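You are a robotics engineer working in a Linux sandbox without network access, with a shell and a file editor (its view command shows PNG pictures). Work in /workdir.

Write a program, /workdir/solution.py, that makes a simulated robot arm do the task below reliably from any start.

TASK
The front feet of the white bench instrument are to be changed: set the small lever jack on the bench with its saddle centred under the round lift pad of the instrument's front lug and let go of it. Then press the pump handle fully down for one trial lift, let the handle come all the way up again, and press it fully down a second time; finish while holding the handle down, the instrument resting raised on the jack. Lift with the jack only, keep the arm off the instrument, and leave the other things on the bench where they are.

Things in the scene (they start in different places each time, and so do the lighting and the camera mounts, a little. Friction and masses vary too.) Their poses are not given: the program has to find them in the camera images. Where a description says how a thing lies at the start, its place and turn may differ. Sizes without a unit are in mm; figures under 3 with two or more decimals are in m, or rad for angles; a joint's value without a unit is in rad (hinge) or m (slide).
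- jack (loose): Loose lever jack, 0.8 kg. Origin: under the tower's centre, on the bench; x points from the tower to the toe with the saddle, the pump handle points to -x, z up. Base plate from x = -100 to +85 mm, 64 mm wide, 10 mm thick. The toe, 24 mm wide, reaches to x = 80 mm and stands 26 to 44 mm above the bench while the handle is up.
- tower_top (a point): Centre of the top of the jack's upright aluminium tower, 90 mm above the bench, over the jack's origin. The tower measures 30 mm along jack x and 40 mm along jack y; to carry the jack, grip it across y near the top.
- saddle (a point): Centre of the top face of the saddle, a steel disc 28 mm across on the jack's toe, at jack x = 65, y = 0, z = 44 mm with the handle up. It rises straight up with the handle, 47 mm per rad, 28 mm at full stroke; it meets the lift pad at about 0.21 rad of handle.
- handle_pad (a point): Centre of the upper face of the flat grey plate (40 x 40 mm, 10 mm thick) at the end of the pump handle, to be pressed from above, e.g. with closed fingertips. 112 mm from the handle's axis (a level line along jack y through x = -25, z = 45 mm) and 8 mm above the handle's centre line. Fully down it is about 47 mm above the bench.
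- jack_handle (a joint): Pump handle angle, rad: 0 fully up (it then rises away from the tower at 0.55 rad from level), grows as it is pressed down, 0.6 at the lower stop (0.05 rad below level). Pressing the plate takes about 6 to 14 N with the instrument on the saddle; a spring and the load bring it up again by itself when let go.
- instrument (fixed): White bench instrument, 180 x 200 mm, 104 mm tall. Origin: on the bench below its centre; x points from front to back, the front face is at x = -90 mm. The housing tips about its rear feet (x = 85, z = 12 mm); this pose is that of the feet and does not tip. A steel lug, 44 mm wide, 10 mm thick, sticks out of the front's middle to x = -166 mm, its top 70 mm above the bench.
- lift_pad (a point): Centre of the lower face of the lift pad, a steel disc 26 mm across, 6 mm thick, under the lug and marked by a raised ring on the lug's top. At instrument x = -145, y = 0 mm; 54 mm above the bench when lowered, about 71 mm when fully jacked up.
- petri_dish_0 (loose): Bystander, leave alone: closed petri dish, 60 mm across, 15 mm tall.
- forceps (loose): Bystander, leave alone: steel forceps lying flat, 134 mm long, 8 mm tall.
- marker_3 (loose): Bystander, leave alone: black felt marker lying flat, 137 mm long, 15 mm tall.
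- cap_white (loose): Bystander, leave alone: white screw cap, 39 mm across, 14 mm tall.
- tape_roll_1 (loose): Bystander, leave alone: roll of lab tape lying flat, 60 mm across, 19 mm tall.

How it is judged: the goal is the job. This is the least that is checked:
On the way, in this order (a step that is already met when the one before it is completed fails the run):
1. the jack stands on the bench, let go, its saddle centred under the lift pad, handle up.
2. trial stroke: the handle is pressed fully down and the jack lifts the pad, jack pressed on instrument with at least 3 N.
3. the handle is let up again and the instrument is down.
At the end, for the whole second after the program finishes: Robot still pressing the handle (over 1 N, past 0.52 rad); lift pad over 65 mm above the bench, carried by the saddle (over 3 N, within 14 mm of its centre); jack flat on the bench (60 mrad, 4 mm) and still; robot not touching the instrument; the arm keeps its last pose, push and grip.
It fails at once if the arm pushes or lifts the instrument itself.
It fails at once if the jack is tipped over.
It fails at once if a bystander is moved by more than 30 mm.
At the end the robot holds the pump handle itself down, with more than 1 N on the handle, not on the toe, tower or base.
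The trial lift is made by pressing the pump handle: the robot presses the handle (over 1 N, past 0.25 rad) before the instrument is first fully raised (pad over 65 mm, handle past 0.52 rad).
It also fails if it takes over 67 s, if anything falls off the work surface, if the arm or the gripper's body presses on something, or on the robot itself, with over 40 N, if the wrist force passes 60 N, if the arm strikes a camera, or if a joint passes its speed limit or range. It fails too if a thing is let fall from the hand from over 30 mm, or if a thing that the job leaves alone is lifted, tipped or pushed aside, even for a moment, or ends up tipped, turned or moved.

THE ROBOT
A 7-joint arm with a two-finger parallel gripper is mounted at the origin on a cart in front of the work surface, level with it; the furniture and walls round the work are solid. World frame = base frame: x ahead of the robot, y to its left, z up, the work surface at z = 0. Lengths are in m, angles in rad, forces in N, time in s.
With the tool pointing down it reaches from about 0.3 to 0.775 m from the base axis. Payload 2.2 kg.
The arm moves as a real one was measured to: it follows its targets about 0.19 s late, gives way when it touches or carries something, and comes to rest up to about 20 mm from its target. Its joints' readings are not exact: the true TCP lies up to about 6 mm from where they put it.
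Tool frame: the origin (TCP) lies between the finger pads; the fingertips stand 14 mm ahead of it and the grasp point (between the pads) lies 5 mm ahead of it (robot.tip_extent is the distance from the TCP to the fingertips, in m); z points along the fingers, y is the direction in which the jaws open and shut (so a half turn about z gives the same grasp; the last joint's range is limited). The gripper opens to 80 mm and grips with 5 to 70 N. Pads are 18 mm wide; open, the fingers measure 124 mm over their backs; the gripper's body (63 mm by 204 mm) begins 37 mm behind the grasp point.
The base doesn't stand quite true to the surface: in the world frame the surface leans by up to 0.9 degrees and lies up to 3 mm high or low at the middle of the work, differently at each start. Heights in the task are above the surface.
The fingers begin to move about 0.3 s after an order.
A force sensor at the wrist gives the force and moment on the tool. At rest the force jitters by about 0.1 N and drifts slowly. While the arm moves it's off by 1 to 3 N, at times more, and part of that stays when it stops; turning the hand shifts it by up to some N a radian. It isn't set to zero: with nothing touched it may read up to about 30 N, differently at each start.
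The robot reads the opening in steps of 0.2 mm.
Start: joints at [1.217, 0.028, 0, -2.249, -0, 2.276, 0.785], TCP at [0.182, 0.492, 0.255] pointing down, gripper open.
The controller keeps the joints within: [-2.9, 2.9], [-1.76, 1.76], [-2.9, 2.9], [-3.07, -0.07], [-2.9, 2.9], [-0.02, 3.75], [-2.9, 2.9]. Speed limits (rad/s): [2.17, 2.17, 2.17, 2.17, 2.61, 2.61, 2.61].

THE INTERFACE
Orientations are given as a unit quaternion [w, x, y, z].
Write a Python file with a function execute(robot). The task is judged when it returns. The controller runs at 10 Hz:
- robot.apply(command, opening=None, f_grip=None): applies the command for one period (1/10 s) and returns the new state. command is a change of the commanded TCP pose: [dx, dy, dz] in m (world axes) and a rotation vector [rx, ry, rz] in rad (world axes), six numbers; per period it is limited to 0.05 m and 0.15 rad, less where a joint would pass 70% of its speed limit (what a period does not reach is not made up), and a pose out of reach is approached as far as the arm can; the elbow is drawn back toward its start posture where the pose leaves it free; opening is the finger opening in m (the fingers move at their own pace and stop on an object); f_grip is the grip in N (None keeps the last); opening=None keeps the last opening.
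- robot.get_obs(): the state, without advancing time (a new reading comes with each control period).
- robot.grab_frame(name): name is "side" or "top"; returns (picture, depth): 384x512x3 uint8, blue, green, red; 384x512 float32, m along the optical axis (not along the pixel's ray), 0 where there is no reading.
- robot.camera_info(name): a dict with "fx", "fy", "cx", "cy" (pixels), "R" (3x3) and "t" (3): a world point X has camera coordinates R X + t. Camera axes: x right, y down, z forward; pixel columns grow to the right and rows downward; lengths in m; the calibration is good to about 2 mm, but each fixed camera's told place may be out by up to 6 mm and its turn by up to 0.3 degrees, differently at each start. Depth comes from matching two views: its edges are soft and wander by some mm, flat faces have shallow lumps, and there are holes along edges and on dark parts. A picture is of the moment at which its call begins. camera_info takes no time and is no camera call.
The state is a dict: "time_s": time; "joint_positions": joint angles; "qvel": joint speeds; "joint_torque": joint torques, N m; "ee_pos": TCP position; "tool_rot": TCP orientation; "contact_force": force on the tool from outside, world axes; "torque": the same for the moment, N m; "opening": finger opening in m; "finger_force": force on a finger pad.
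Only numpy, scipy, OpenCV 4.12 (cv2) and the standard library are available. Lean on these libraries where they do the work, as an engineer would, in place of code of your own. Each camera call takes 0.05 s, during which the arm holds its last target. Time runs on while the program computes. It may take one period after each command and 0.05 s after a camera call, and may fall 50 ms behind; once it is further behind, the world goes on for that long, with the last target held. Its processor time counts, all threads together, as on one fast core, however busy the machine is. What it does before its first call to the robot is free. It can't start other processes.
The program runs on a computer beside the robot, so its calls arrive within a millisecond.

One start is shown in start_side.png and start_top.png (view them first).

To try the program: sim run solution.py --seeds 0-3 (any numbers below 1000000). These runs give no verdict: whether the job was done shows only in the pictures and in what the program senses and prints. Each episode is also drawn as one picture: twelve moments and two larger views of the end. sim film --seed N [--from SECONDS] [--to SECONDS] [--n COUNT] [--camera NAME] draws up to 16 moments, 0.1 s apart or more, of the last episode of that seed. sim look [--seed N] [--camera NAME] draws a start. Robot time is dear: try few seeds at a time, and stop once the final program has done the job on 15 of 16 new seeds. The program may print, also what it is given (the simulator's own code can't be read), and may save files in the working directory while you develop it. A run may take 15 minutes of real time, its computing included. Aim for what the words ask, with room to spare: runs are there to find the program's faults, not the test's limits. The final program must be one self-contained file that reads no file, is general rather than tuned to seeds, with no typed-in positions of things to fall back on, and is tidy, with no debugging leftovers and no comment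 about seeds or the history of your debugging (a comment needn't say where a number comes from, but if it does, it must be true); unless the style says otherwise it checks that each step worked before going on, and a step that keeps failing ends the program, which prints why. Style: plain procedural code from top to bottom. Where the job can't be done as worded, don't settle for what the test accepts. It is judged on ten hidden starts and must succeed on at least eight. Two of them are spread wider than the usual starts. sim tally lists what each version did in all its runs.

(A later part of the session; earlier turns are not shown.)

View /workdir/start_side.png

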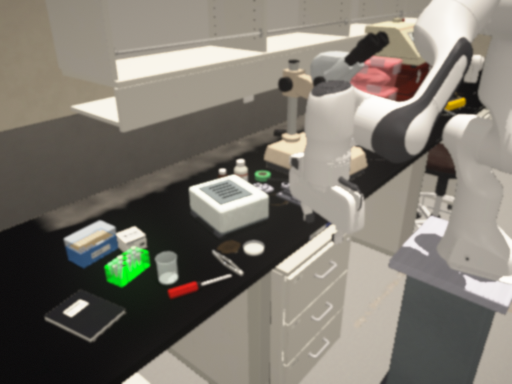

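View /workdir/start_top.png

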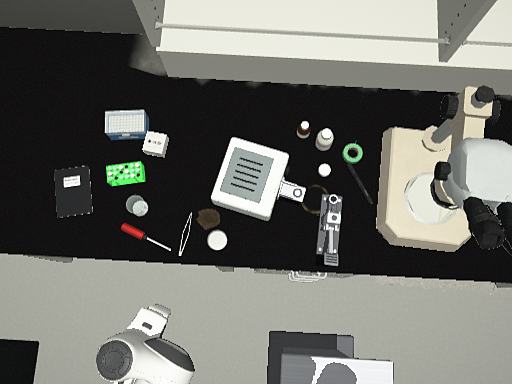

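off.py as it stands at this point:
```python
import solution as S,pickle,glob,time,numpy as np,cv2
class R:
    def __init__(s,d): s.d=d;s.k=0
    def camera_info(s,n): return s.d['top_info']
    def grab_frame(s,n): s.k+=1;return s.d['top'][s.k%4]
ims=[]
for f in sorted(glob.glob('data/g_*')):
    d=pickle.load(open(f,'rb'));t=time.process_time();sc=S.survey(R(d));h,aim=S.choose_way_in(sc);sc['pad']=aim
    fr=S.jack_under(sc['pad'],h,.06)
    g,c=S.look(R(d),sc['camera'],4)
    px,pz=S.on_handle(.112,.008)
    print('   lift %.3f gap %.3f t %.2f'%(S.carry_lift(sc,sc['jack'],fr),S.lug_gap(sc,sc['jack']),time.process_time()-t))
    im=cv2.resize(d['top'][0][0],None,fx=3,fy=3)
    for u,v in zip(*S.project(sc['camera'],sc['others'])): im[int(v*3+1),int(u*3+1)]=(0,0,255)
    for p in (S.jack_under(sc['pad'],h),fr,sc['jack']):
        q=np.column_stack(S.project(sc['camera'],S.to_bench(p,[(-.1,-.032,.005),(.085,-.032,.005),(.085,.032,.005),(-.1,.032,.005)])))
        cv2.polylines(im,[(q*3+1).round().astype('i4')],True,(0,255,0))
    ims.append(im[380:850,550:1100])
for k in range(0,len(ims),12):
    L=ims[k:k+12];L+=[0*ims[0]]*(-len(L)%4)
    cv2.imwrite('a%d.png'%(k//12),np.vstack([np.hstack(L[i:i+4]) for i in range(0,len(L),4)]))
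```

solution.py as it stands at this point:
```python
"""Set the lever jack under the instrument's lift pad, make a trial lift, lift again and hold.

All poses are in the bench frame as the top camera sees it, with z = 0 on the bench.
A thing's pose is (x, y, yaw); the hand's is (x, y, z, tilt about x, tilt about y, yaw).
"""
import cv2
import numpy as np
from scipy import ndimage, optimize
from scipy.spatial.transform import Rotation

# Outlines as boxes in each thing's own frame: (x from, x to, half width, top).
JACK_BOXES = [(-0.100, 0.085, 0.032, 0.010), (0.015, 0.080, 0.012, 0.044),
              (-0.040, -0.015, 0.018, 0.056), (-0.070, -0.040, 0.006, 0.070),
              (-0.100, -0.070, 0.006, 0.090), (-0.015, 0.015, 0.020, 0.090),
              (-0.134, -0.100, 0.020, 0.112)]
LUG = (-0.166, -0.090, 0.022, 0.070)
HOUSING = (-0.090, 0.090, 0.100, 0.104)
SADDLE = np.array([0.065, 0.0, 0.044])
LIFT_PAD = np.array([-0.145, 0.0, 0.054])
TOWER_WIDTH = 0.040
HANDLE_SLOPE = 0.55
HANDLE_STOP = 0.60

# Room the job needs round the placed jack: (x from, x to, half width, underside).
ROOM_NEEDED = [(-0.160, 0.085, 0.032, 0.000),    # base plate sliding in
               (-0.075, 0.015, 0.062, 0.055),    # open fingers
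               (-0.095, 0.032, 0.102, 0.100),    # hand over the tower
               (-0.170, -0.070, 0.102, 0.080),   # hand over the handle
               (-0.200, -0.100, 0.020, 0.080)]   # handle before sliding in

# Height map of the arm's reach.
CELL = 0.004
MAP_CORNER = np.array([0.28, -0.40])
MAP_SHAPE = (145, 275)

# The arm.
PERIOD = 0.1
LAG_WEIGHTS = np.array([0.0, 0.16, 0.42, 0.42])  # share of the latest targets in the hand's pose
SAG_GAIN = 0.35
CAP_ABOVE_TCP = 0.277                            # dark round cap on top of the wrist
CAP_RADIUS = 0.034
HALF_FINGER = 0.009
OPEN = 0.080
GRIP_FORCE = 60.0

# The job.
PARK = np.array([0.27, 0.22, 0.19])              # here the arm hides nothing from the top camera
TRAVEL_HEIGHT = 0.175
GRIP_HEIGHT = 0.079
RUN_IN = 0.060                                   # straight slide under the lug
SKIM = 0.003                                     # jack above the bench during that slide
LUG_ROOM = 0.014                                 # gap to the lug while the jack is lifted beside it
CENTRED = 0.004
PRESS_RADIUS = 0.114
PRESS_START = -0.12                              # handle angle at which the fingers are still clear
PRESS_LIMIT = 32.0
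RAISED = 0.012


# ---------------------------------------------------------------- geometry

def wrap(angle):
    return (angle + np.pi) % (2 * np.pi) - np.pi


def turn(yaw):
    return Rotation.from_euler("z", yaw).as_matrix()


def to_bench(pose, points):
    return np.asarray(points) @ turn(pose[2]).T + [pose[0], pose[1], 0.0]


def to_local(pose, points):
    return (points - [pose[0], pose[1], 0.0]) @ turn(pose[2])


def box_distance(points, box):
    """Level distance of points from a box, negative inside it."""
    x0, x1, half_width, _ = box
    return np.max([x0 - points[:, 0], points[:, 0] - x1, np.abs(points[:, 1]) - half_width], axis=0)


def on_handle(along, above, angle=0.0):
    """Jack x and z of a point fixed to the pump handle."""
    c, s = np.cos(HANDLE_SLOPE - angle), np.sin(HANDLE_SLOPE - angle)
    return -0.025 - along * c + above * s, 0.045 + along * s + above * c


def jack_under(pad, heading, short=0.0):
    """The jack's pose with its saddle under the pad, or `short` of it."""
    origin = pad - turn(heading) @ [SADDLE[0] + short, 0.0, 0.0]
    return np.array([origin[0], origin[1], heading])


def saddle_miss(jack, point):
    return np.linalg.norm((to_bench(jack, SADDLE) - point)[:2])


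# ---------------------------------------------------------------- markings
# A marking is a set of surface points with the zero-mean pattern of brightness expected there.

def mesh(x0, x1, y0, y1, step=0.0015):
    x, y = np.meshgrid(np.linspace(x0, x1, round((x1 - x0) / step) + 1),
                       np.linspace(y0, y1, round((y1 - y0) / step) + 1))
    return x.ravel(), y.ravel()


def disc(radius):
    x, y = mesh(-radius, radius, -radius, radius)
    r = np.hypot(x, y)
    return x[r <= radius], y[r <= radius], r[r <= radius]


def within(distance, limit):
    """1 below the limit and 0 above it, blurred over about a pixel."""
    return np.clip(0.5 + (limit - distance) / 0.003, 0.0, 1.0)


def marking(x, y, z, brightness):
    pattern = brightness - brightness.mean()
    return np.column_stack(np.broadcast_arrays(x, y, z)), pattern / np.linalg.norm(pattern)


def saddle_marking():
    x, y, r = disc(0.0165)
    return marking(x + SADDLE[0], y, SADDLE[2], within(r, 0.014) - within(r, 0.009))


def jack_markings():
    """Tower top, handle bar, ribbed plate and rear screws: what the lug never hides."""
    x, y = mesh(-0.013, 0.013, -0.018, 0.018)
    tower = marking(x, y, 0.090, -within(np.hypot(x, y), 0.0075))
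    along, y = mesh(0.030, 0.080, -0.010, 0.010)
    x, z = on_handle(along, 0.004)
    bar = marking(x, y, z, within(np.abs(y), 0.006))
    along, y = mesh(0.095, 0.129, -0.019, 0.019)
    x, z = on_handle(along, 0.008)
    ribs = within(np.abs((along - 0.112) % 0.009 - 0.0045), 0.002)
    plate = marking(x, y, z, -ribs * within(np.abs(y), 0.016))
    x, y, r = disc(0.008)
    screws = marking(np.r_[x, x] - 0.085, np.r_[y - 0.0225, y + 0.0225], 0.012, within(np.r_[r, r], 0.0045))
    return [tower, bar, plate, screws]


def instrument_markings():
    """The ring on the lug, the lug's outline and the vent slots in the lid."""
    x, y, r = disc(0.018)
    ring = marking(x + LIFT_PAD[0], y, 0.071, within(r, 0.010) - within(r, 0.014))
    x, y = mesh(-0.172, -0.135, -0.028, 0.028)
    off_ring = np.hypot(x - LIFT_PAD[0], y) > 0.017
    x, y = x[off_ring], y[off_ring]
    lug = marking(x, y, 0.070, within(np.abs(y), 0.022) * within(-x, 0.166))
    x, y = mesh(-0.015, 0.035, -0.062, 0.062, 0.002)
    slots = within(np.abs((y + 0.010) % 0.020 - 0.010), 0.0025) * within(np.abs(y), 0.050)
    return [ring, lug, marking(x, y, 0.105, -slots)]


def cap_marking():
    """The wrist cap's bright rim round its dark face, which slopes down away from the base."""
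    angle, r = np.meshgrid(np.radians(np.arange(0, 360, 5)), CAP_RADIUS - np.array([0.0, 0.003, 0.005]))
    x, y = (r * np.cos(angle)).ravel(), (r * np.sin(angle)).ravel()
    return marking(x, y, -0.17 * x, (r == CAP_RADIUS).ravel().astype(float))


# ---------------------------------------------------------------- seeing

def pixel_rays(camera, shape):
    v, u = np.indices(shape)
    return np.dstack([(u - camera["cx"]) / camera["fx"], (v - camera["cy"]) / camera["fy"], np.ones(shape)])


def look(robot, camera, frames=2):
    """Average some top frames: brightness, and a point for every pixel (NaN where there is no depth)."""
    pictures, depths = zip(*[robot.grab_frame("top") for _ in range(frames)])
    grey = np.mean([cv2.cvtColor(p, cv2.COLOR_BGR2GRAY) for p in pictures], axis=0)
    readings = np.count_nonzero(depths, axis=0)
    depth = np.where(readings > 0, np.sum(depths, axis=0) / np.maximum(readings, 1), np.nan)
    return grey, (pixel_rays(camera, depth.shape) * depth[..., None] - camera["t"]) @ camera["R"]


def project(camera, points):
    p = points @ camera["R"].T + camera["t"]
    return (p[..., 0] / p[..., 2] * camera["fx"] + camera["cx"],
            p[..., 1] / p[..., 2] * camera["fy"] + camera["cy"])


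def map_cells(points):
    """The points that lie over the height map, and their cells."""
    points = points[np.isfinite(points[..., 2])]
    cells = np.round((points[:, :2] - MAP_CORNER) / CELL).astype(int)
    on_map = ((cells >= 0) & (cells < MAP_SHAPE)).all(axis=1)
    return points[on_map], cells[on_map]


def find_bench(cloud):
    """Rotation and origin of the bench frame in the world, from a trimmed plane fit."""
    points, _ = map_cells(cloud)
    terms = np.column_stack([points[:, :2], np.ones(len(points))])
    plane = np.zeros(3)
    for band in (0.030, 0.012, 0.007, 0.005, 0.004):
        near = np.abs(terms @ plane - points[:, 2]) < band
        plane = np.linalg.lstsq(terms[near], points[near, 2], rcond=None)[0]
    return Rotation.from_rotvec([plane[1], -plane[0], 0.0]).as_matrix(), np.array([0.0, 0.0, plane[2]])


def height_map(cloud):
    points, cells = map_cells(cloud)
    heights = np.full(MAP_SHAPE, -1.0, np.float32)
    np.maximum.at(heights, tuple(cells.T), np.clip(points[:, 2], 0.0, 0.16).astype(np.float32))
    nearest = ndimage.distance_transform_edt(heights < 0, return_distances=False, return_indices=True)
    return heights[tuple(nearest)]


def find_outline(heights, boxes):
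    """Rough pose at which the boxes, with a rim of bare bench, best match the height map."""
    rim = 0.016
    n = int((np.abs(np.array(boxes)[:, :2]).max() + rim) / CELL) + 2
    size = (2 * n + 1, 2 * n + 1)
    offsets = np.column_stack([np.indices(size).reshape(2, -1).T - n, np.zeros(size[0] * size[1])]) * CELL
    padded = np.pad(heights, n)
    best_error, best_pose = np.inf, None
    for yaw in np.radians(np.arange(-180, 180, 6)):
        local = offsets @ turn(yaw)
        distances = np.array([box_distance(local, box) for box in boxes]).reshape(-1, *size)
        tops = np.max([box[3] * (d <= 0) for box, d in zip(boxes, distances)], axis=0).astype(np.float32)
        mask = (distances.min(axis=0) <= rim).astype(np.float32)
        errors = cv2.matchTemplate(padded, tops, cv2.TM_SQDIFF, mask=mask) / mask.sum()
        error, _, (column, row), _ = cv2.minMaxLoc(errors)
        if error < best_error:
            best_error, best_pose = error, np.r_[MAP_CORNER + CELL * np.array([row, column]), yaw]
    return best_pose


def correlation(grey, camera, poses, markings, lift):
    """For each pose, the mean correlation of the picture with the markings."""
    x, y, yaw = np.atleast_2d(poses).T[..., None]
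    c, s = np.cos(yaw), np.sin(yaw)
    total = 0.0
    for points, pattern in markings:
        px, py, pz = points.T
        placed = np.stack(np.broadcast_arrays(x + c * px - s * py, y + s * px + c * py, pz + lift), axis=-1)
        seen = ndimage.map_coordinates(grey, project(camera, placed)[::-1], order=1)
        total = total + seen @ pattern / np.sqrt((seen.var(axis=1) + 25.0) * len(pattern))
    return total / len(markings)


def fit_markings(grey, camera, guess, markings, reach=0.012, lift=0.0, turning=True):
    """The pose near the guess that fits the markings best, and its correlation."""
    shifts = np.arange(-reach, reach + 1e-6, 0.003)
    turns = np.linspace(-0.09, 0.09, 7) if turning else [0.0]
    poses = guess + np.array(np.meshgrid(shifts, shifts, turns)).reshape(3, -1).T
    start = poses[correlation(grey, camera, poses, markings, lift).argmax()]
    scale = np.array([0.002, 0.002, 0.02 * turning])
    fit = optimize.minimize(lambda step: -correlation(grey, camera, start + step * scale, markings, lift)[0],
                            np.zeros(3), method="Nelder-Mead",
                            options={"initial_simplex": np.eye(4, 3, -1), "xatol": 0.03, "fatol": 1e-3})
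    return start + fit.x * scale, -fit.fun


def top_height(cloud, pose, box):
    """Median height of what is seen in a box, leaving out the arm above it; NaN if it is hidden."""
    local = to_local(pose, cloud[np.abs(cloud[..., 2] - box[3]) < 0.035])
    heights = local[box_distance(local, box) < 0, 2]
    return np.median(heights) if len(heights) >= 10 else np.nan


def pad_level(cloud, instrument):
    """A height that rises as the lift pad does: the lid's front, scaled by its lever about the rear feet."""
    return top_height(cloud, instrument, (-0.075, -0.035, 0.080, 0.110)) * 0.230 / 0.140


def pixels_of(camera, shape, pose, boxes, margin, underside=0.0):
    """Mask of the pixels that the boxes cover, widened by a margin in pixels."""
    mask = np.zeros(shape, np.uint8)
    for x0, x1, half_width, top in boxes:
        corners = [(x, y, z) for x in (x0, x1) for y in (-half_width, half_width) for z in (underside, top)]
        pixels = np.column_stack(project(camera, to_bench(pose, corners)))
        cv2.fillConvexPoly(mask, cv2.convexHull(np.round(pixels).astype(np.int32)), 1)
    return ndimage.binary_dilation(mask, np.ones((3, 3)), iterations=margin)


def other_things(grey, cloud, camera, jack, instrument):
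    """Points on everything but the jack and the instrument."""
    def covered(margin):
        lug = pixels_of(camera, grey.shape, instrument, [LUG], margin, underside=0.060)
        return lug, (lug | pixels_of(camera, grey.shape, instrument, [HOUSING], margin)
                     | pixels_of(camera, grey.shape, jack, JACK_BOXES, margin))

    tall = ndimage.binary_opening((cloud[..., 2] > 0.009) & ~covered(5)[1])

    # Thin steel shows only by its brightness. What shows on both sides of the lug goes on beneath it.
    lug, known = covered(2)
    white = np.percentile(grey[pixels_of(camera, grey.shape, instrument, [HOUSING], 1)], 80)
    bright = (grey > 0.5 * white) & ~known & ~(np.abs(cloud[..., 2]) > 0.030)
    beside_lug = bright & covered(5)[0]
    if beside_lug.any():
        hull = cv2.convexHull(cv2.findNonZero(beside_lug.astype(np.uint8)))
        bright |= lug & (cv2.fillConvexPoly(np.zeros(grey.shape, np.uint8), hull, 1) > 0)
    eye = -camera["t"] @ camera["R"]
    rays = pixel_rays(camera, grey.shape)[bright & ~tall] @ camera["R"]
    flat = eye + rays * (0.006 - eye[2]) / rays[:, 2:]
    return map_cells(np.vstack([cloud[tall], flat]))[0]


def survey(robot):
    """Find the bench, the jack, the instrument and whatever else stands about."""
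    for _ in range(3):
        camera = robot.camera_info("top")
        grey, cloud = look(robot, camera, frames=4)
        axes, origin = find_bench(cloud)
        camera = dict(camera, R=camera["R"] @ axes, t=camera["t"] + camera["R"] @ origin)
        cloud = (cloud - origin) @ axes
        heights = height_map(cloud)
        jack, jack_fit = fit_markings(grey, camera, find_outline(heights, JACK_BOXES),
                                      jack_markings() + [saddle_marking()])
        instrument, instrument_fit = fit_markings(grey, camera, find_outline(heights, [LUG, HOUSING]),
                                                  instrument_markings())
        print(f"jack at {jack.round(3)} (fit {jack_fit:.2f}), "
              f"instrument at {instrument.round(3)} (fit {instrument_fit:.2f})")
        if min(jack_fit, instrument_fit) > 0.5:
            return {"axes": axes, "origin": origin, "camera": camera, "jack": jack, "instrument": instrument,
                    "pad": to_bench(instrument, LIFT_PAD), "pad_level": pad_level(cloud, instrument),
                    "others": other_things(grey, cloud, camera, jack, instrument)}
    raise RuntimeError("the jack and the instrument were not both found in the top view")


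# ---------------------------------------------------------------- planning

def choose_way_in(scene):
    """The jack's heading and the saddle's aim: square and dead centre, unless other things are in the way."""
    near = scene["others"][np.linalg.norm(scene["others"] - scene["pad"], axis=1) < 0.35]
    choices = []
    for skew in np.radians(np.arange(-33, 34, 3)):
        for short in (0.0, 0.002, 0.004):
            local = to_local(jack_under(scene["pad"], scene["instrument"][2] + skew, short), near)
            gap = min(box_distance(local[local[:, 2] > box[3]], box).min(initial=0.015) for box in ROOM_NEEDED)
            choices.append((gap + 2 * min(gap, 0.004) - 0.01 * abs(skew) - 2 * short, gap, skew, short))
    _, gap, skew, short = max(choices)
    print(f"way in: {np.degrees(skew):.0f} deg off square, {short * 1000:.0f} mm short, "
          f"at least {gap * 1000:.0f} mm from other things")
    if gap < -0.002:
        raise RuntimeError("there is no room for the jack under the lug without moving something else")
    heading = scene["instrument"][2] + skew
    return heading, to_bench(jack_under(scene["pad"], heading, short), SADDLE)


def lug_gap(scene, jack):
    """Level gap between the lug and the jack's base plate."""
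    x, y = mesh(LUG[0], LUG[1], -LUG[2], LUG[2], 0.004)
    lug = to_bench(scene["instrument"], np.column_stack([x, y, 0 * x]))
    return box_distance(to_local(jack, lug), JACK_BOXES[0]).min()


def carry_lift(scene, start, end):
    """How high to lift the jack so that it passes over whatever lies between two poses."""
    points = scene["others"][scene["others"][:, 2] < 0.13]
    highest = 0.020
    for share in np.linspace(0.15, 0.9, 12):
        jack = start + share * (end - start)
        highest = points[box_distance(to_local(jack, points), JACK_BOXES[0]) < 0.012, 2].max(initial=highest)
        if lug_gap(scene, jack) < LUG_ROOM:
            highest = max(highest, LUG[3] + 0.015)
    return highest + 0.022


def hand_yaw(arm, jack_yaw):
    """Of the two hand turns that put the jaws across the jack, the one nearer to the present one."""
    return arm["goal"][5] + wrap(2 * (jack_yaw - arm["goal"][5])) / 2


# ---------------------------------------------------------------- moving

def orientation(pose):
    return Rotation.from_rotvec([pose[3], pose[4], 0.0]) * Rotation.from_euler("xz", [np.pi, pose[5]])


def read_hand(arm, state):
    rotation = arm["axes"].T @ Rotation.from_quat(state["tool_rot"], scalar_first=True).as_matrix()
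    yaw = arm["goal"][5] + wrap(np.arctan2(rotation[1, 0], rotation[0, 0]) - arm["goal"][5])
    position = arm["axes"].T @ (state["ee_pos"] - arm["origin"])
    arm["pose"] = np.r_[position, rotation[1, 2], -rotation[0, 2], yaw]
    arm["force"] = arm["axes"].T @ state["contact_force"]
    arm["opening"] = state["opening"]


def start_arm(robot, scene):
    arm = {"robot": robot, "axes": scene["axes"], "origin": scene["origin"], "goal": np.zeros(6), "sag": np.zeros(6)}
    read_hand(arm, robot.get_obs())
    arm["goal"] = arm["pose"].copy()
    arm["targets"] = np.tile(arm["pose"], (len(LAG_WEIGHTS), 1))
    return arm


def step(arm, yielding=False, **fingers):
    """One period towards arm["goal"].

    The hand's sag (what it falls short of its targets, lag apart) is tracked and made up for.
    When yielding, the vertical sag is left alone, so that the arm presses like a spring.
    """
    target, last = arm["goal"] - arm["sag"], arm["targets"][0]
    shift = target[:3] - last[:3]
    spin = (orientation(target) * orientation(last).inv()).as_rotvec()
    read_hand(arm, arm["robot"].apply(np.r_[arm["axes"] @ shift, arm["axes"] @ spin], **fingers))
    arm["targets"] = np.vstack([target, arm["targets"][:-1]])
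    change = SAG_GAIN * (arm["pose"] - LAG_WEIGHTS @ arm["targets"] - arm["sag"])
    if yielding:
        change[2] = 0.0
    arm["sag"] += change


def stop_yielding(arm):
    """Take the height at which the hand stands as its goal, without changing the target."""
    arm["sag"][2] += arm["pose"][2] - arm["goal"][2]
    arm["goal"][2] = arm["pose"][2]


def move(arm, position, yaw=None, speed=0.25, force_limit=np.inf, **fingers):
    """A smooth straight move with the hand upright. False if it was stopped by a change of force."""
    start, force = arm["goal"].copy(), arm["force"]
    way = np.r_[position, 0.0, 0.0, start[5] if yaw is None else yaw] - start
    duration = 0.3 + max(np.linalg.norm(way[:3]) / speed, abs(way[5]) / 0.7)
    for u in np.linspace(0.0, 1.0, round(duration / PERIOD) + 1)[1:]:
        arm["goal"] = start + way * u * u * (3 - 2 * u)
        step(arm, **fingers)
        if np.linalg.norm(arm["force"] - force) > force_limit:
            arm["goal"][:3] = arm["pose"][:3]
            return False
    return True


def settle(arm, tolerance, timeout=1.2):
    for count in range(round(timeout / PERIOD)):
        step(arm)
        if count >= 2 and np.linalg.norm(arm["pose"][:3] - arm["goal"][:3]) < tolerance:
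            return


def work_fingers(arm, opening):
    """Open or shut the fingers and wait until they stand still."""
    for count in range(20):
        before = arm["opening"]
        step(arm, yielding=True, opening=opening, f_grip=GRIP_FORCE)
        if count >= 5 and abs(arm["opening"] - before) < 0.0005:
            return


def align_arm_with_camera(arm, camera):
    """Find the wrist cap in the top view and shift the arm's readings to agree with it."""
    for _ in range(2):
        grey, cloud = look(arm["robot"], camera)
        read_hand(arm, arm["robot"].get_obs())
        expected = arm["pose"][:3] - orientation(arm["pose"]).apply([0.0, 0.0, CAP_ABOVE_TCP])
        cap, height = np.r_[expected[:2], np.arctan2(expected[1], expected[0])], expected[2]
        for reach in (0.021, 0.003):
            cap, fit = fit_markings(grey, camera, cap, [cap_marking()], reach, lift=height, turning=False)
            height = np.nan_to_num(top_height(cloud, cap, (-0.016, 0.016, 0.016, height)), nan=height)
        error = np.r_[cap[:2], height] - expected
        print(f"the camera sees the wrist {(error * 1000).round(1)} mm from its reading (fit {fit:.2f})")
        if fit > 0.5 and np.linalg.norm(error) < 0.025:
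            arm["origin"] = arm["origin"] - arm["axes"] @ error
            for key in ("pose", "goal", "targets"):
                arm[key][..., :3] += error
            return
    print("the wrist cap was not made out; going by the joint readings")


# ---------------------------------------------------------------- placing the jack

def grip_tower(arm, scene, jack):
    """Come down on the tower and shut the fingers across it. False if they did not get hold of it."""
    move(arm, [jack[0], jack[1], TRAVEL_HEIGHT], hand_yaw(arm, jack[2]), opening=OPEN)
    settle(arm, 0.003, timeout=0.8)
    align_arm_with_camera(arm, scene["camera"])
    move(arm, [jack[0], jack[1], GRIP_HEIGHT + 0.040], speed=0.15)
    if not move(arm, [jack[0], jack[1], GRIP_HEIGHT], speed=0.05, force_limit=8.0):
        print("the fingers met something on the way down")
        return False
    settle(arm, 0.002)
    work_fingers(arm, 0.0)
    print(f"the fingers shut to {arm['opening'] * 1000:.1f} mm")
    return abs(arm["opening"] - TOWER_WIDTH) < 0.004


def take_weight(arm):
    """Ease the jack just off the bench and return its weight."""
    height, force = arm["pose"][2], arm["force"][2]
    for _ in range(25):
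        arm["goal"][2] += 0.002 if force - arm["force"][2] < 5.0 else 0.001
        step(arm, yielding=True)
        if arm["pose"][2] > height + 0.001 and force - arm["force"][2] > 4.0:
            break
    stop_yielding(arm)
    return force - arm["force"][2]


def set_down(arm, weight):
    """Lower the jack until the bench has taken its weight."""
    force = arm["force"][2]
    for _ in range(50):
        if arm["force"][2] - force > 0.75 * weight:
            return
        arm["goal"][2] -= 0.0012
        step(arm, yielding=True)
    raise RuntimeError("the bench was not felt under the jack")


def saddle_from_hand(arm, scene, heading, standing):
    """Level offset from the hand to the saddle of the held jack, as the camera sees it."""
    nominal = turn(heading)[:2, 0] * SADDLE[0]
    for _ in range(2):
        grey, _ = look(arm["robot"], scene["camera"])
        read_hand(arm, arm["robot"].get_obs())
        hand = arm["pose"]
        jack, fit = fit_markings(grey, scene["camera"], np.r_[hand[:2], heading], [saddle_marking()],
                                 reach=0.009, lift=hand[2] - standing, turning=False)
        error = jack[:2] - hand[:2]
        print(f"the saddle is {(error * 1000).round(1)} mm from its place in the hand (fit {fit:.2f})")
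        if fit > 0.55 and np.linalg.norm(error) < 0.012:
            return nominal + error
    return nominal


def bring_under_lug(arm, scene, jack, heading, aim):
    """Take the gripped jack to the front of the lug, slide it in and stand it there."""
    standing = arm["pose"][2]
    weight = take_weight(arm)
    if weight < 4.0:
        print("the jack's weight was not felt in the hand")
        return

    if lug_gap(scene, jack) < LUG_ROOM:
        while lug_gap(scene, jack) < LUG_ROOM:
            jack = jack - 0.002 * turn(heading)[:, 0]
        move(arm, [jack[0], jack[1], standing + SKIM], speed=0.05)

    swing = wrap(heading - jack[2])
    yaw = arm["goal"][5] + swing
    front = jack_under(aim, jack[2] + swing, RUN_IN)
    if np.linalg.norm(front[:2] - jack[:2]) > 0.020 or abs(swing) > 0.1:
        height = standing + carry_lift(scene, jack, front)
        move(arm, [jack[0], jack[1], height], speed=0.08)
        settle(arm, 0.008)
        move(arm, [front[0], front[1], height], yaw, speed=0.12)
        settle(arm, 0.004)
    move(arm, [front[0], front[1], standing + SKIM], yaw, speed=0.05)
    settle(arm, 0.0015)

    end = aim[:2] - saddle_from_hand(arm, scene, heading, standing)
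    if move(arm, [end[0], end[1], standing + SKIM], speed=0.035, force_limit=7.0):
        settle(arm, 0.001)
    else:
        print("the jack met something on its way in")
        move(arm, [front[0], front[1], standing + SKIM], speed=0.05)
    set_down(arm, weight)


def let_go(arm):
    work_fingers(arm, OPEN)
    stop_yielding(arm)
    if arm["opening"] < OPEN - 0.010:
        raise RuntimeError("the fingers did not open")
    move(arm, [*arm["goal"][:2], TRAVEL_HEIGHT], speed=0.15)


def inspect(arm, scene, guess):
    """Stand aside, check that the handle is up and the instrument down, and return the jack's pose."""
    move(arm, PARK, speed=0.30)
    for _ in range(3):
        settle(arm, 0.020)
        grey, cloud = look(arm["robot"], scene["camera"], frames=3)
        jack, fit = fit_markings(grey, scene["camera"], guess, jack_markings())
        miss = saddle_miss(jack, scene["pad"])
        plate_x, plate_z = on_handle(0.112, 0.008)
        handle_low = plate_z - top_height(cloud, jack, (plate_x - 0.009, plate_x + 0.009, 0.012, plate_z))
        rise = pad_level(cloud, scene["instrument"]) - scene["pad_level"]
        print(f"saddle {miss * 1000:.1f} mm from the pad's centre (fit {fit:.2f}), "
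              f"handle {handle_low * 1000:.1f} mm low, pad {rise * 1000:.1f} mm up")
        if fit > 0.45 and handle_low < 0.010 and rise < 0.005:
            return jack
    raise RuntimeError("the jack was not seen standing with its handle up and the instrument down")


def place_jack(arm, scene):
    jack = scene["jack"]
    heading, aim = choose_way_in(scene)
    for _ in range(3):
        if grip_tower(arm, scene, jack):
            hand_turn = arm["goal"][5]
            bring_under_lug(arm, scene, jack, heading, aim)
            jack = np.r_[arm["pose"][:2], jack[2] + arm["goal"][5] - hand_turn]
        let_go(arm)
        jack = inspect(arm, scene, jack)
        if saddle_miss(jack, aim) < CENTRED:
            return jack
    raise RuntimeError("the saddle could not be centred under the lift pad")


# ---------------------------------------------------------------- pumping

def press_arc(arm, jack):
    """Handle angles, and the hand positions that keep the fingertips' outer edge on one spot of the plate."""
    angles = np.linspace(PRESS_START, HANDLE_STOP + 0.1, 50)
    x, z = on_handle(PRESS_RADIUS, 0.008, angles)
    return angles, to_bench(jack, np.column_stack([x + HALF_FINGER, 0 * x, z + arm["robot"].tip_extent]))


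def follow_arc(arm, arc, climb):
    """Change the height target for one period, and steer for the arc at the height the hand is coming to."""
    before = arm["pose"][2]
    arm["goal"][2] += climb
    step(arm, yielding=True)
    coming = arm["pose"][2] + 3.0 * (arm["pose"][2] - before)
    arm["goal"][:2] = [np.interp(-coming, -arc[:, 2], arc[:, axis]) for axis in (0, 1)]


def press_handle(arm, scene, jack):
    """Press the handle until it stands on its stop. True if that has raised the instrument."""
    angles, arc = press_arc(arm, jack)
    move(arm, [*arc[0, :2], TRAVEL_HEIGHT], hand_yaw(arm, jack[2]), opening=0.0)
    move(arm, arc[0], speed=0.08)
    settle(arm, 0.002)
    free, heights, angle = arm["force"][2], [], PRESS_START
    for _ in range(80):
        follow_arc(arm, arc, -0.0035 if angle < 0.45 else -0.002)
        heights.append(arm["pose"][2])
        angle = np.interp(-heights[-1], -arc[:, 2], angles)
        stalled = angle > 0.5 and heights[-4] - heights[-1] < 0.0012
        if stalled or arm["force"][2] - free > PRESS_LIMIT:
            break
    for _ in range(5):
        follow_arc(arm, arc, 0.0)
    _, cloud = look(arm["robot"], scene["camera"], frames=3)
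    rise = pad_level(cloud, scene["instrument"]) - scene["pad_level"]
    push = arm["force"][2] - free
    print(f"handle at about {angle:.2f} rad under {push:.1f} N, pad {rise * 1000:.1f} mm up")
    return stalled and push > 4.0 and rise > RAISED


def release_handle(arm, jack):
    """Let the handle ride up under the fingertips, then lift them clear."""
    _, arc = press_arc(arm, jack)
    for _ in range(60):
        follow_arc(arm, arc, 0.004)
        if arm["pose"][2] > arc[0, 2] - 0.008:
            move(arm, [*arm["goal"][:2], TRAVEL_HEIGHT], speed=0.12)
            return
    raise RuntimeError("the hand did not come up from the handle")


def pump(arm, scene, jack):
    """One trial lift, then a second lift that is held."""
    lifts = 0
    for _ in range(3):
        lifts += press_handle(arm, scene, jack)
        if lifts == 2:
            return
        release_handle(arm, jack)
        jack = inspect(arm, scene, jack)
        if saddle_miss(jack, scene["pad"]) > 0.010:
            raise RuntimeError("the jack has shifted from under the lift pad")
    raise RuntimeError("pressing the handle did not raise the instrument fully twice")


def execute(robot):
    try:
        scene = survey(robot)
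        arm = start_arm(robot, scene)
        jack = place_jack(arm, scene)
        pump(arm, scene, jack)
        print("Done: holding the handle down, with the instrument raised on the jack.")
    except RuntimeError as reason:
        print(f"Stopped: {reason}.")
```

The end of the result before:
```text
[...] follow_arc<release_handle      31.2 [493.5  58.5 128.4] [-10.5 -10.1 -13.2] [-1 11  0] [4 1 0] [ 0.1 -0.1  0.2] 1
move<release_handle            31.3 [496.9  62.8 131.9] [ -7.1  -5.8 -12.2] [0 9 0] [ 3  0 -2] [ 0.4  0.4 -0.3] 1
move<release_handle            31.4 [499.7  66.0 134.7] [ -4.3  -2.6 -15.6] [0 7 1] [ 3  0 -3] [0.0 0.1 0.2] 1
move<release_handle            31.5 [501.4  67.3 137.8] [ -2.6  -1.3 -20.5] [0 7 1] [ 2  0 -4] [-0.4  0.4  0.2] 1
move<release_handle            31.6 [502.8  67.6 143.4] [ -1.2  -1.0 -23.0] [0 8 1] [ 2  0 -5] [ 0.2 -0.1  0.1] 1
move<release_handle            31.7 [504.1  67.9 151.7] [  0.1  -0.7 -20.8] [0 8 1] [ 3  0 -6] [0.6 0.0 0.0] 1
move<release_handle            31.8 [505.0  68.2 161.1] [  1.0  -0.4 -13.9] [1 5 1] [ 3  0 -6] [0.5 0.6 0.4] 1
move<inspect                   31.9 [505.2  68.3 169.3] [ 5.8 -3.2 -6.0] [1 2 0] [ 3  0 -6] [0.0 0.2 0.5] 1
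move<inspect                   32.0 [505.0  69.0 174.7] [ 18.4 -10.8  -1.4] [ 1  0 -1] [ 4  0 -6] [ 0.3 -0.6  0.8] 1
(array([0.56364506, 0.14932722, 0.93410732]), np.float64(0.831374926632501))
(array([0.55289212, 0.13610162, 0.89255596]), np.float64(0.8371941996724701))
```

```bash
cd /workdir; python3 - <<'E'
s=open('solution.py').read()
def rep(a,b,n=1):
    global s
    assert s.count(a)>=1,a
    s=s.replace(a,b)
rep('''    bright = (grey > 0.5 * white) & ~known & ~(np.abs(cloud[..., 2]) > 0.030)
''','''    floor = ndimage.binary_dilation(cloud[..., 2] < -0.030, iterations=8)
    bright = (grey > 0.5 * white) & ~known & ~floor & ~(cloud[..., 2] > 0.030)
''')
rep('def step(arm, yielding=False, **fingers):','def step(arm, yielding="", **fingers):')
rep("When yielding, the vertical sag is left alone, so that the arm presses like a spring.","Along the yielding axes the sag is left alone, so that the arm presses like a spring.")
rep('''    if yielding:
        change[2] = 0.0
''','''    change[["xyz".index(axis) for axis in yielding]] = 0.0
''')
rep('''    """Take the height at which the hand stands as its goal, without changing the target."""
    arm["sag"][2] += arm["pose"][2] - arm["goal"][2]
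    arm["goal"][2] = arm["pose"][2]
''','''    """Take the place at which the hand stands as its goal, without changing the target."""
    arm["sag"][:3] += arm["pose"][:3] - arm["goal"][:3]
    arm["goal"][:3] = arm["pose"][:3]
''')
rep('step(arm, yielding=True, opening','step(arm, yielding="xyz", opening')
rep('''    settle(arm, 0.002)
    work_fingers(arm, 0.0)''','''    settle(arm, 0.002)
    arm["free_force"] = arm["force"]
    work_fingers(arm, 0.0)''')
rep('''height, force = arm["pose"][2], arm["force"][2]
    for _ in range(25):
        arm["goal"][2] += 0.002 if force - arm["force"][2] < 5.0 else 0.001
        step(arm, yielding=True)
''','''height, force = arm["pose"][2], arm["free_force"][2]
    for _ in range(40):
        arm["goal"][2] += 0.002 if force - arm["force"][2] < 5.0 else 0.001
        step(arm, yielding="z")
''')
rep('''    force = arm["force"][2]
    for _ in range(50):
        if arm["force"][2] - force > 0.75 * weight:
            return
        arm["goal"][2] -= 0.0012
        step(arm, yielding=True)
''','''    forces = [arm["force"][2]]
    for _ in range(50):
        arm["goal"][2] -= 0.0012
        step(arm, yielding="z")
        forces.append(arm["force"][2])
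        if min(forces[-2:]) - forces[0] > 0.75 * weight:
            return
''')
rep('''    move(arm, [*arm["goal"][:2], TRAVEL_HEIGHT], speed=0.15)
''','''    move(arm, [*arm["goal"][:2], TRAVEL_HEIGHT], speed=0.09)
''')
rep('''PRESS_RADIUS = 0.114
PRESS_START = -0.12                              # handle angle at which the fingers are still clear
''','''PRESS_RADIUS = 0.116
PRESS_CLEAR = 0.014                              # fingertips above the plate before and after a stroke
PRESS_GIVE = 0.0004                              # m per period that the hand gives to each N sideways
''')
a=s.index("def press_arc");b=s.index("def pump(")
s=s[:a]+'''def press_arc(arm, jack):
    """Handle angles, and the hand positions that keep the fingertips' outer edge on one spot of the plate."""
    angles = np.linspace(0.0, HANDLE_STOP + 0.1, 50)
    x, z = on_handle(PRESS_RADIUS, 0.008, angles)
    return angles, to_bench(jack, np.column_stack([x + HALF_FINGER, 0 * x, z + arm["robot"].tip_extent]))


def follow_arc(arm, arc, climb):
    """One period of a stroke: move the target along the arc, and give way sideways so as not to drag the jack."""
    def level_place(height):
        return np.array([np.interp(-height, -arc[:, 2], arc[:, axis]) for axis in (0, 1)])

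    height = arm["pose"][2]
    arm["goal"][2] += climb
    step(arm, yielding="xyz")
    drag = (arm["force"] - arm["free_force"])[:2]
    arm["goal"][:2] += level_place(arm["pose"][2]) - level_place(height)
    arm["goal"][:2] += PRESS_GIVE * (drag - np.clip(drag, -0.7, 0.7))


def press_handle(arm, scene, jack):
    """Press the handle until it stands on its stop. True if that has raised the instrument."""
    angles, arc = press_arc(arm, jack)
    move(arm, [*arc[0, :2], TRAVEL_HEIGHT], hand_yaw(arm, jack[2]), opening=0.0)
    move(arm, arc[0] + [0.0, 0.0, PRESS_CLEAR], speed=0.05)
    settle(arm, 0.002)
    arm["free_force"], heights, angle = arm["force"], [arm["pose"][2]] * 3, 0.0
    for _ in range(80):
        follow_arc(arm, arc, -0.003 if angle < 0.45 else -0.002)
        heights.append(arm["pose"][2])
        angle = np.interp(-heights[-1], -arc[:, 2], angles)
        stalled = angle > 0.45 and heights[-4] - heights[-1] < 0.001
        if stalled or (arm["force"] - arm["free_force"])[2] > PRESS_LIMIT:
            break
    for _ in range(5):
        follow_arc(arm, arc, 0.0)
    _, cloud = look(arm["robot"], scene["camera"], frames=3)
    rise = pad_level(cloud, scene["instrument"]) - scene["pad_level"]
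    push = (arm["force"] - arm["free_force"])[2]
    print(f"handle at about {angle:.2f} rad under {push:.1f} N, pad {rise * 1000:.1f} mm up")
    return stalled and push > 4.0 and rise > RAISED


def release_handle(arm, jack):
    """Let the handle ride up under the fingertips, then lift them clear."""
    _, arc = press_arc(arm, jack)
    for _ in range(70):
        follow_arc(arm, arc, 0.003)
        if arm["pose"][2] > arc[0, 2] + PRESS_CLEAR / 2:
            move(arm, [*arm["goal"][:2], TRAVEL_HEIGHT], speed=0.12)
            return
    raise RuntimeError("the hand did not come up from the handle")


'''+s[b:]
open('solution.py','w').write(s)
E
python3 off.py | grep -v '^jack' | paste - - | grep -v "0 deg off square, 0 mm short, at least 15"; cat solution.py wrap.py > dev.py; sim run dev.py --seeds 0-1
```

```text
way in: -21 deg off square, 0 mm short, at least 5 mm from other things	   lift 0.042 gap 0.156 t 1.02
seed 0: ran (42.77 s, 0.87 s of it while the program computed)
  peaks (forces smoothed over 0.04 s; joint_speed as a share of its limit): {'wrist_N': 16.66, 'joint_speed': 0.44}
  printed:
      1.0 jack at [0.568 0.039 0.649] (fit 0.82), instrument at [0.688 0.319 0.94 ] (fit 0.93)
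      1.1 way in: 0 deg off square, 0 mm short, at least 15 mm from other things
      4.7 the camera sees the wrist [ 1.  -0.8  2.9] mm from its reading (fit 0.82)
      7.9 the fingers shut to 39.6 mm
     13.6 the saddle is [0.5 2.7] mm from its place in the hand (fit 0.88)
     21.8 saddle 0.8 mm from the pad's centre (fit 0.83), handle -3.0 mm low, pad -0.9 mm up
     28.8 handle at about 0.54 rad under 16.5 N, pad 17.9 mm up
     34.5 saddle 1.1 mm from the pad's centre (fit 0.83), handle -2.7 mm low, pad -0.4 mm up
     41.5 handle at about 0.54 rad under 16.4 N, pad 18.0 mm up
     41.5 Done: holding the handle down, with the instrument raised on the jack.
     41.5 data/r_4869204380.pkl
seed 1: ran (43.77 s, 0.77 s of it while the program computed)
  peaks (forces smoothed over 0.04 s; joint_speed as a share of its limit): {'wrist_N': 15.44, 'joint_speed': 0.54}
  printed:
      0.9 jack at [0.521 0.079 0.261] (fit 0.81), instrument at [0.632 0.444 1.396] (fit 0.92)
      0.9 way in: 0 deg off square, 0 mm short, at least 15 mm from other things
      4.4 the camera sees the wrist [-5.5  5.3 -1.2] mm from its reading (fit 0.91)
      7.4 the fingers shut to 39.6 mm
     14.0 the saddle is [-2.9  2. ] mm from its place in the hand (fit 0.70)
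     22.4 saddle 1.9 mm from the pad's centre (fit 0.78), handle -1.5 mm low, pad 0.9 mm up
     29.5 handle at about 0.53 rad under 14.8 N, pad 20.0 mm up
     35.3 saddle 2.1 mm from the pad's centre (fit 0.79), handle 1.9 mm low, pad 0.1 mm up
     42.5 handle at about 0.53 rad under 15.7 N, pad 18.3 mm up
     42.5 Done: holding the handle down, with the instrument raised on the jack.
     42.5 data/r_4870733198.pkl
seed 0 drawn, picture: /workdir/pics/film_42_0.png
seed 1 drawn, picture: /workdir/pics/film_42_1.png
2 run
```

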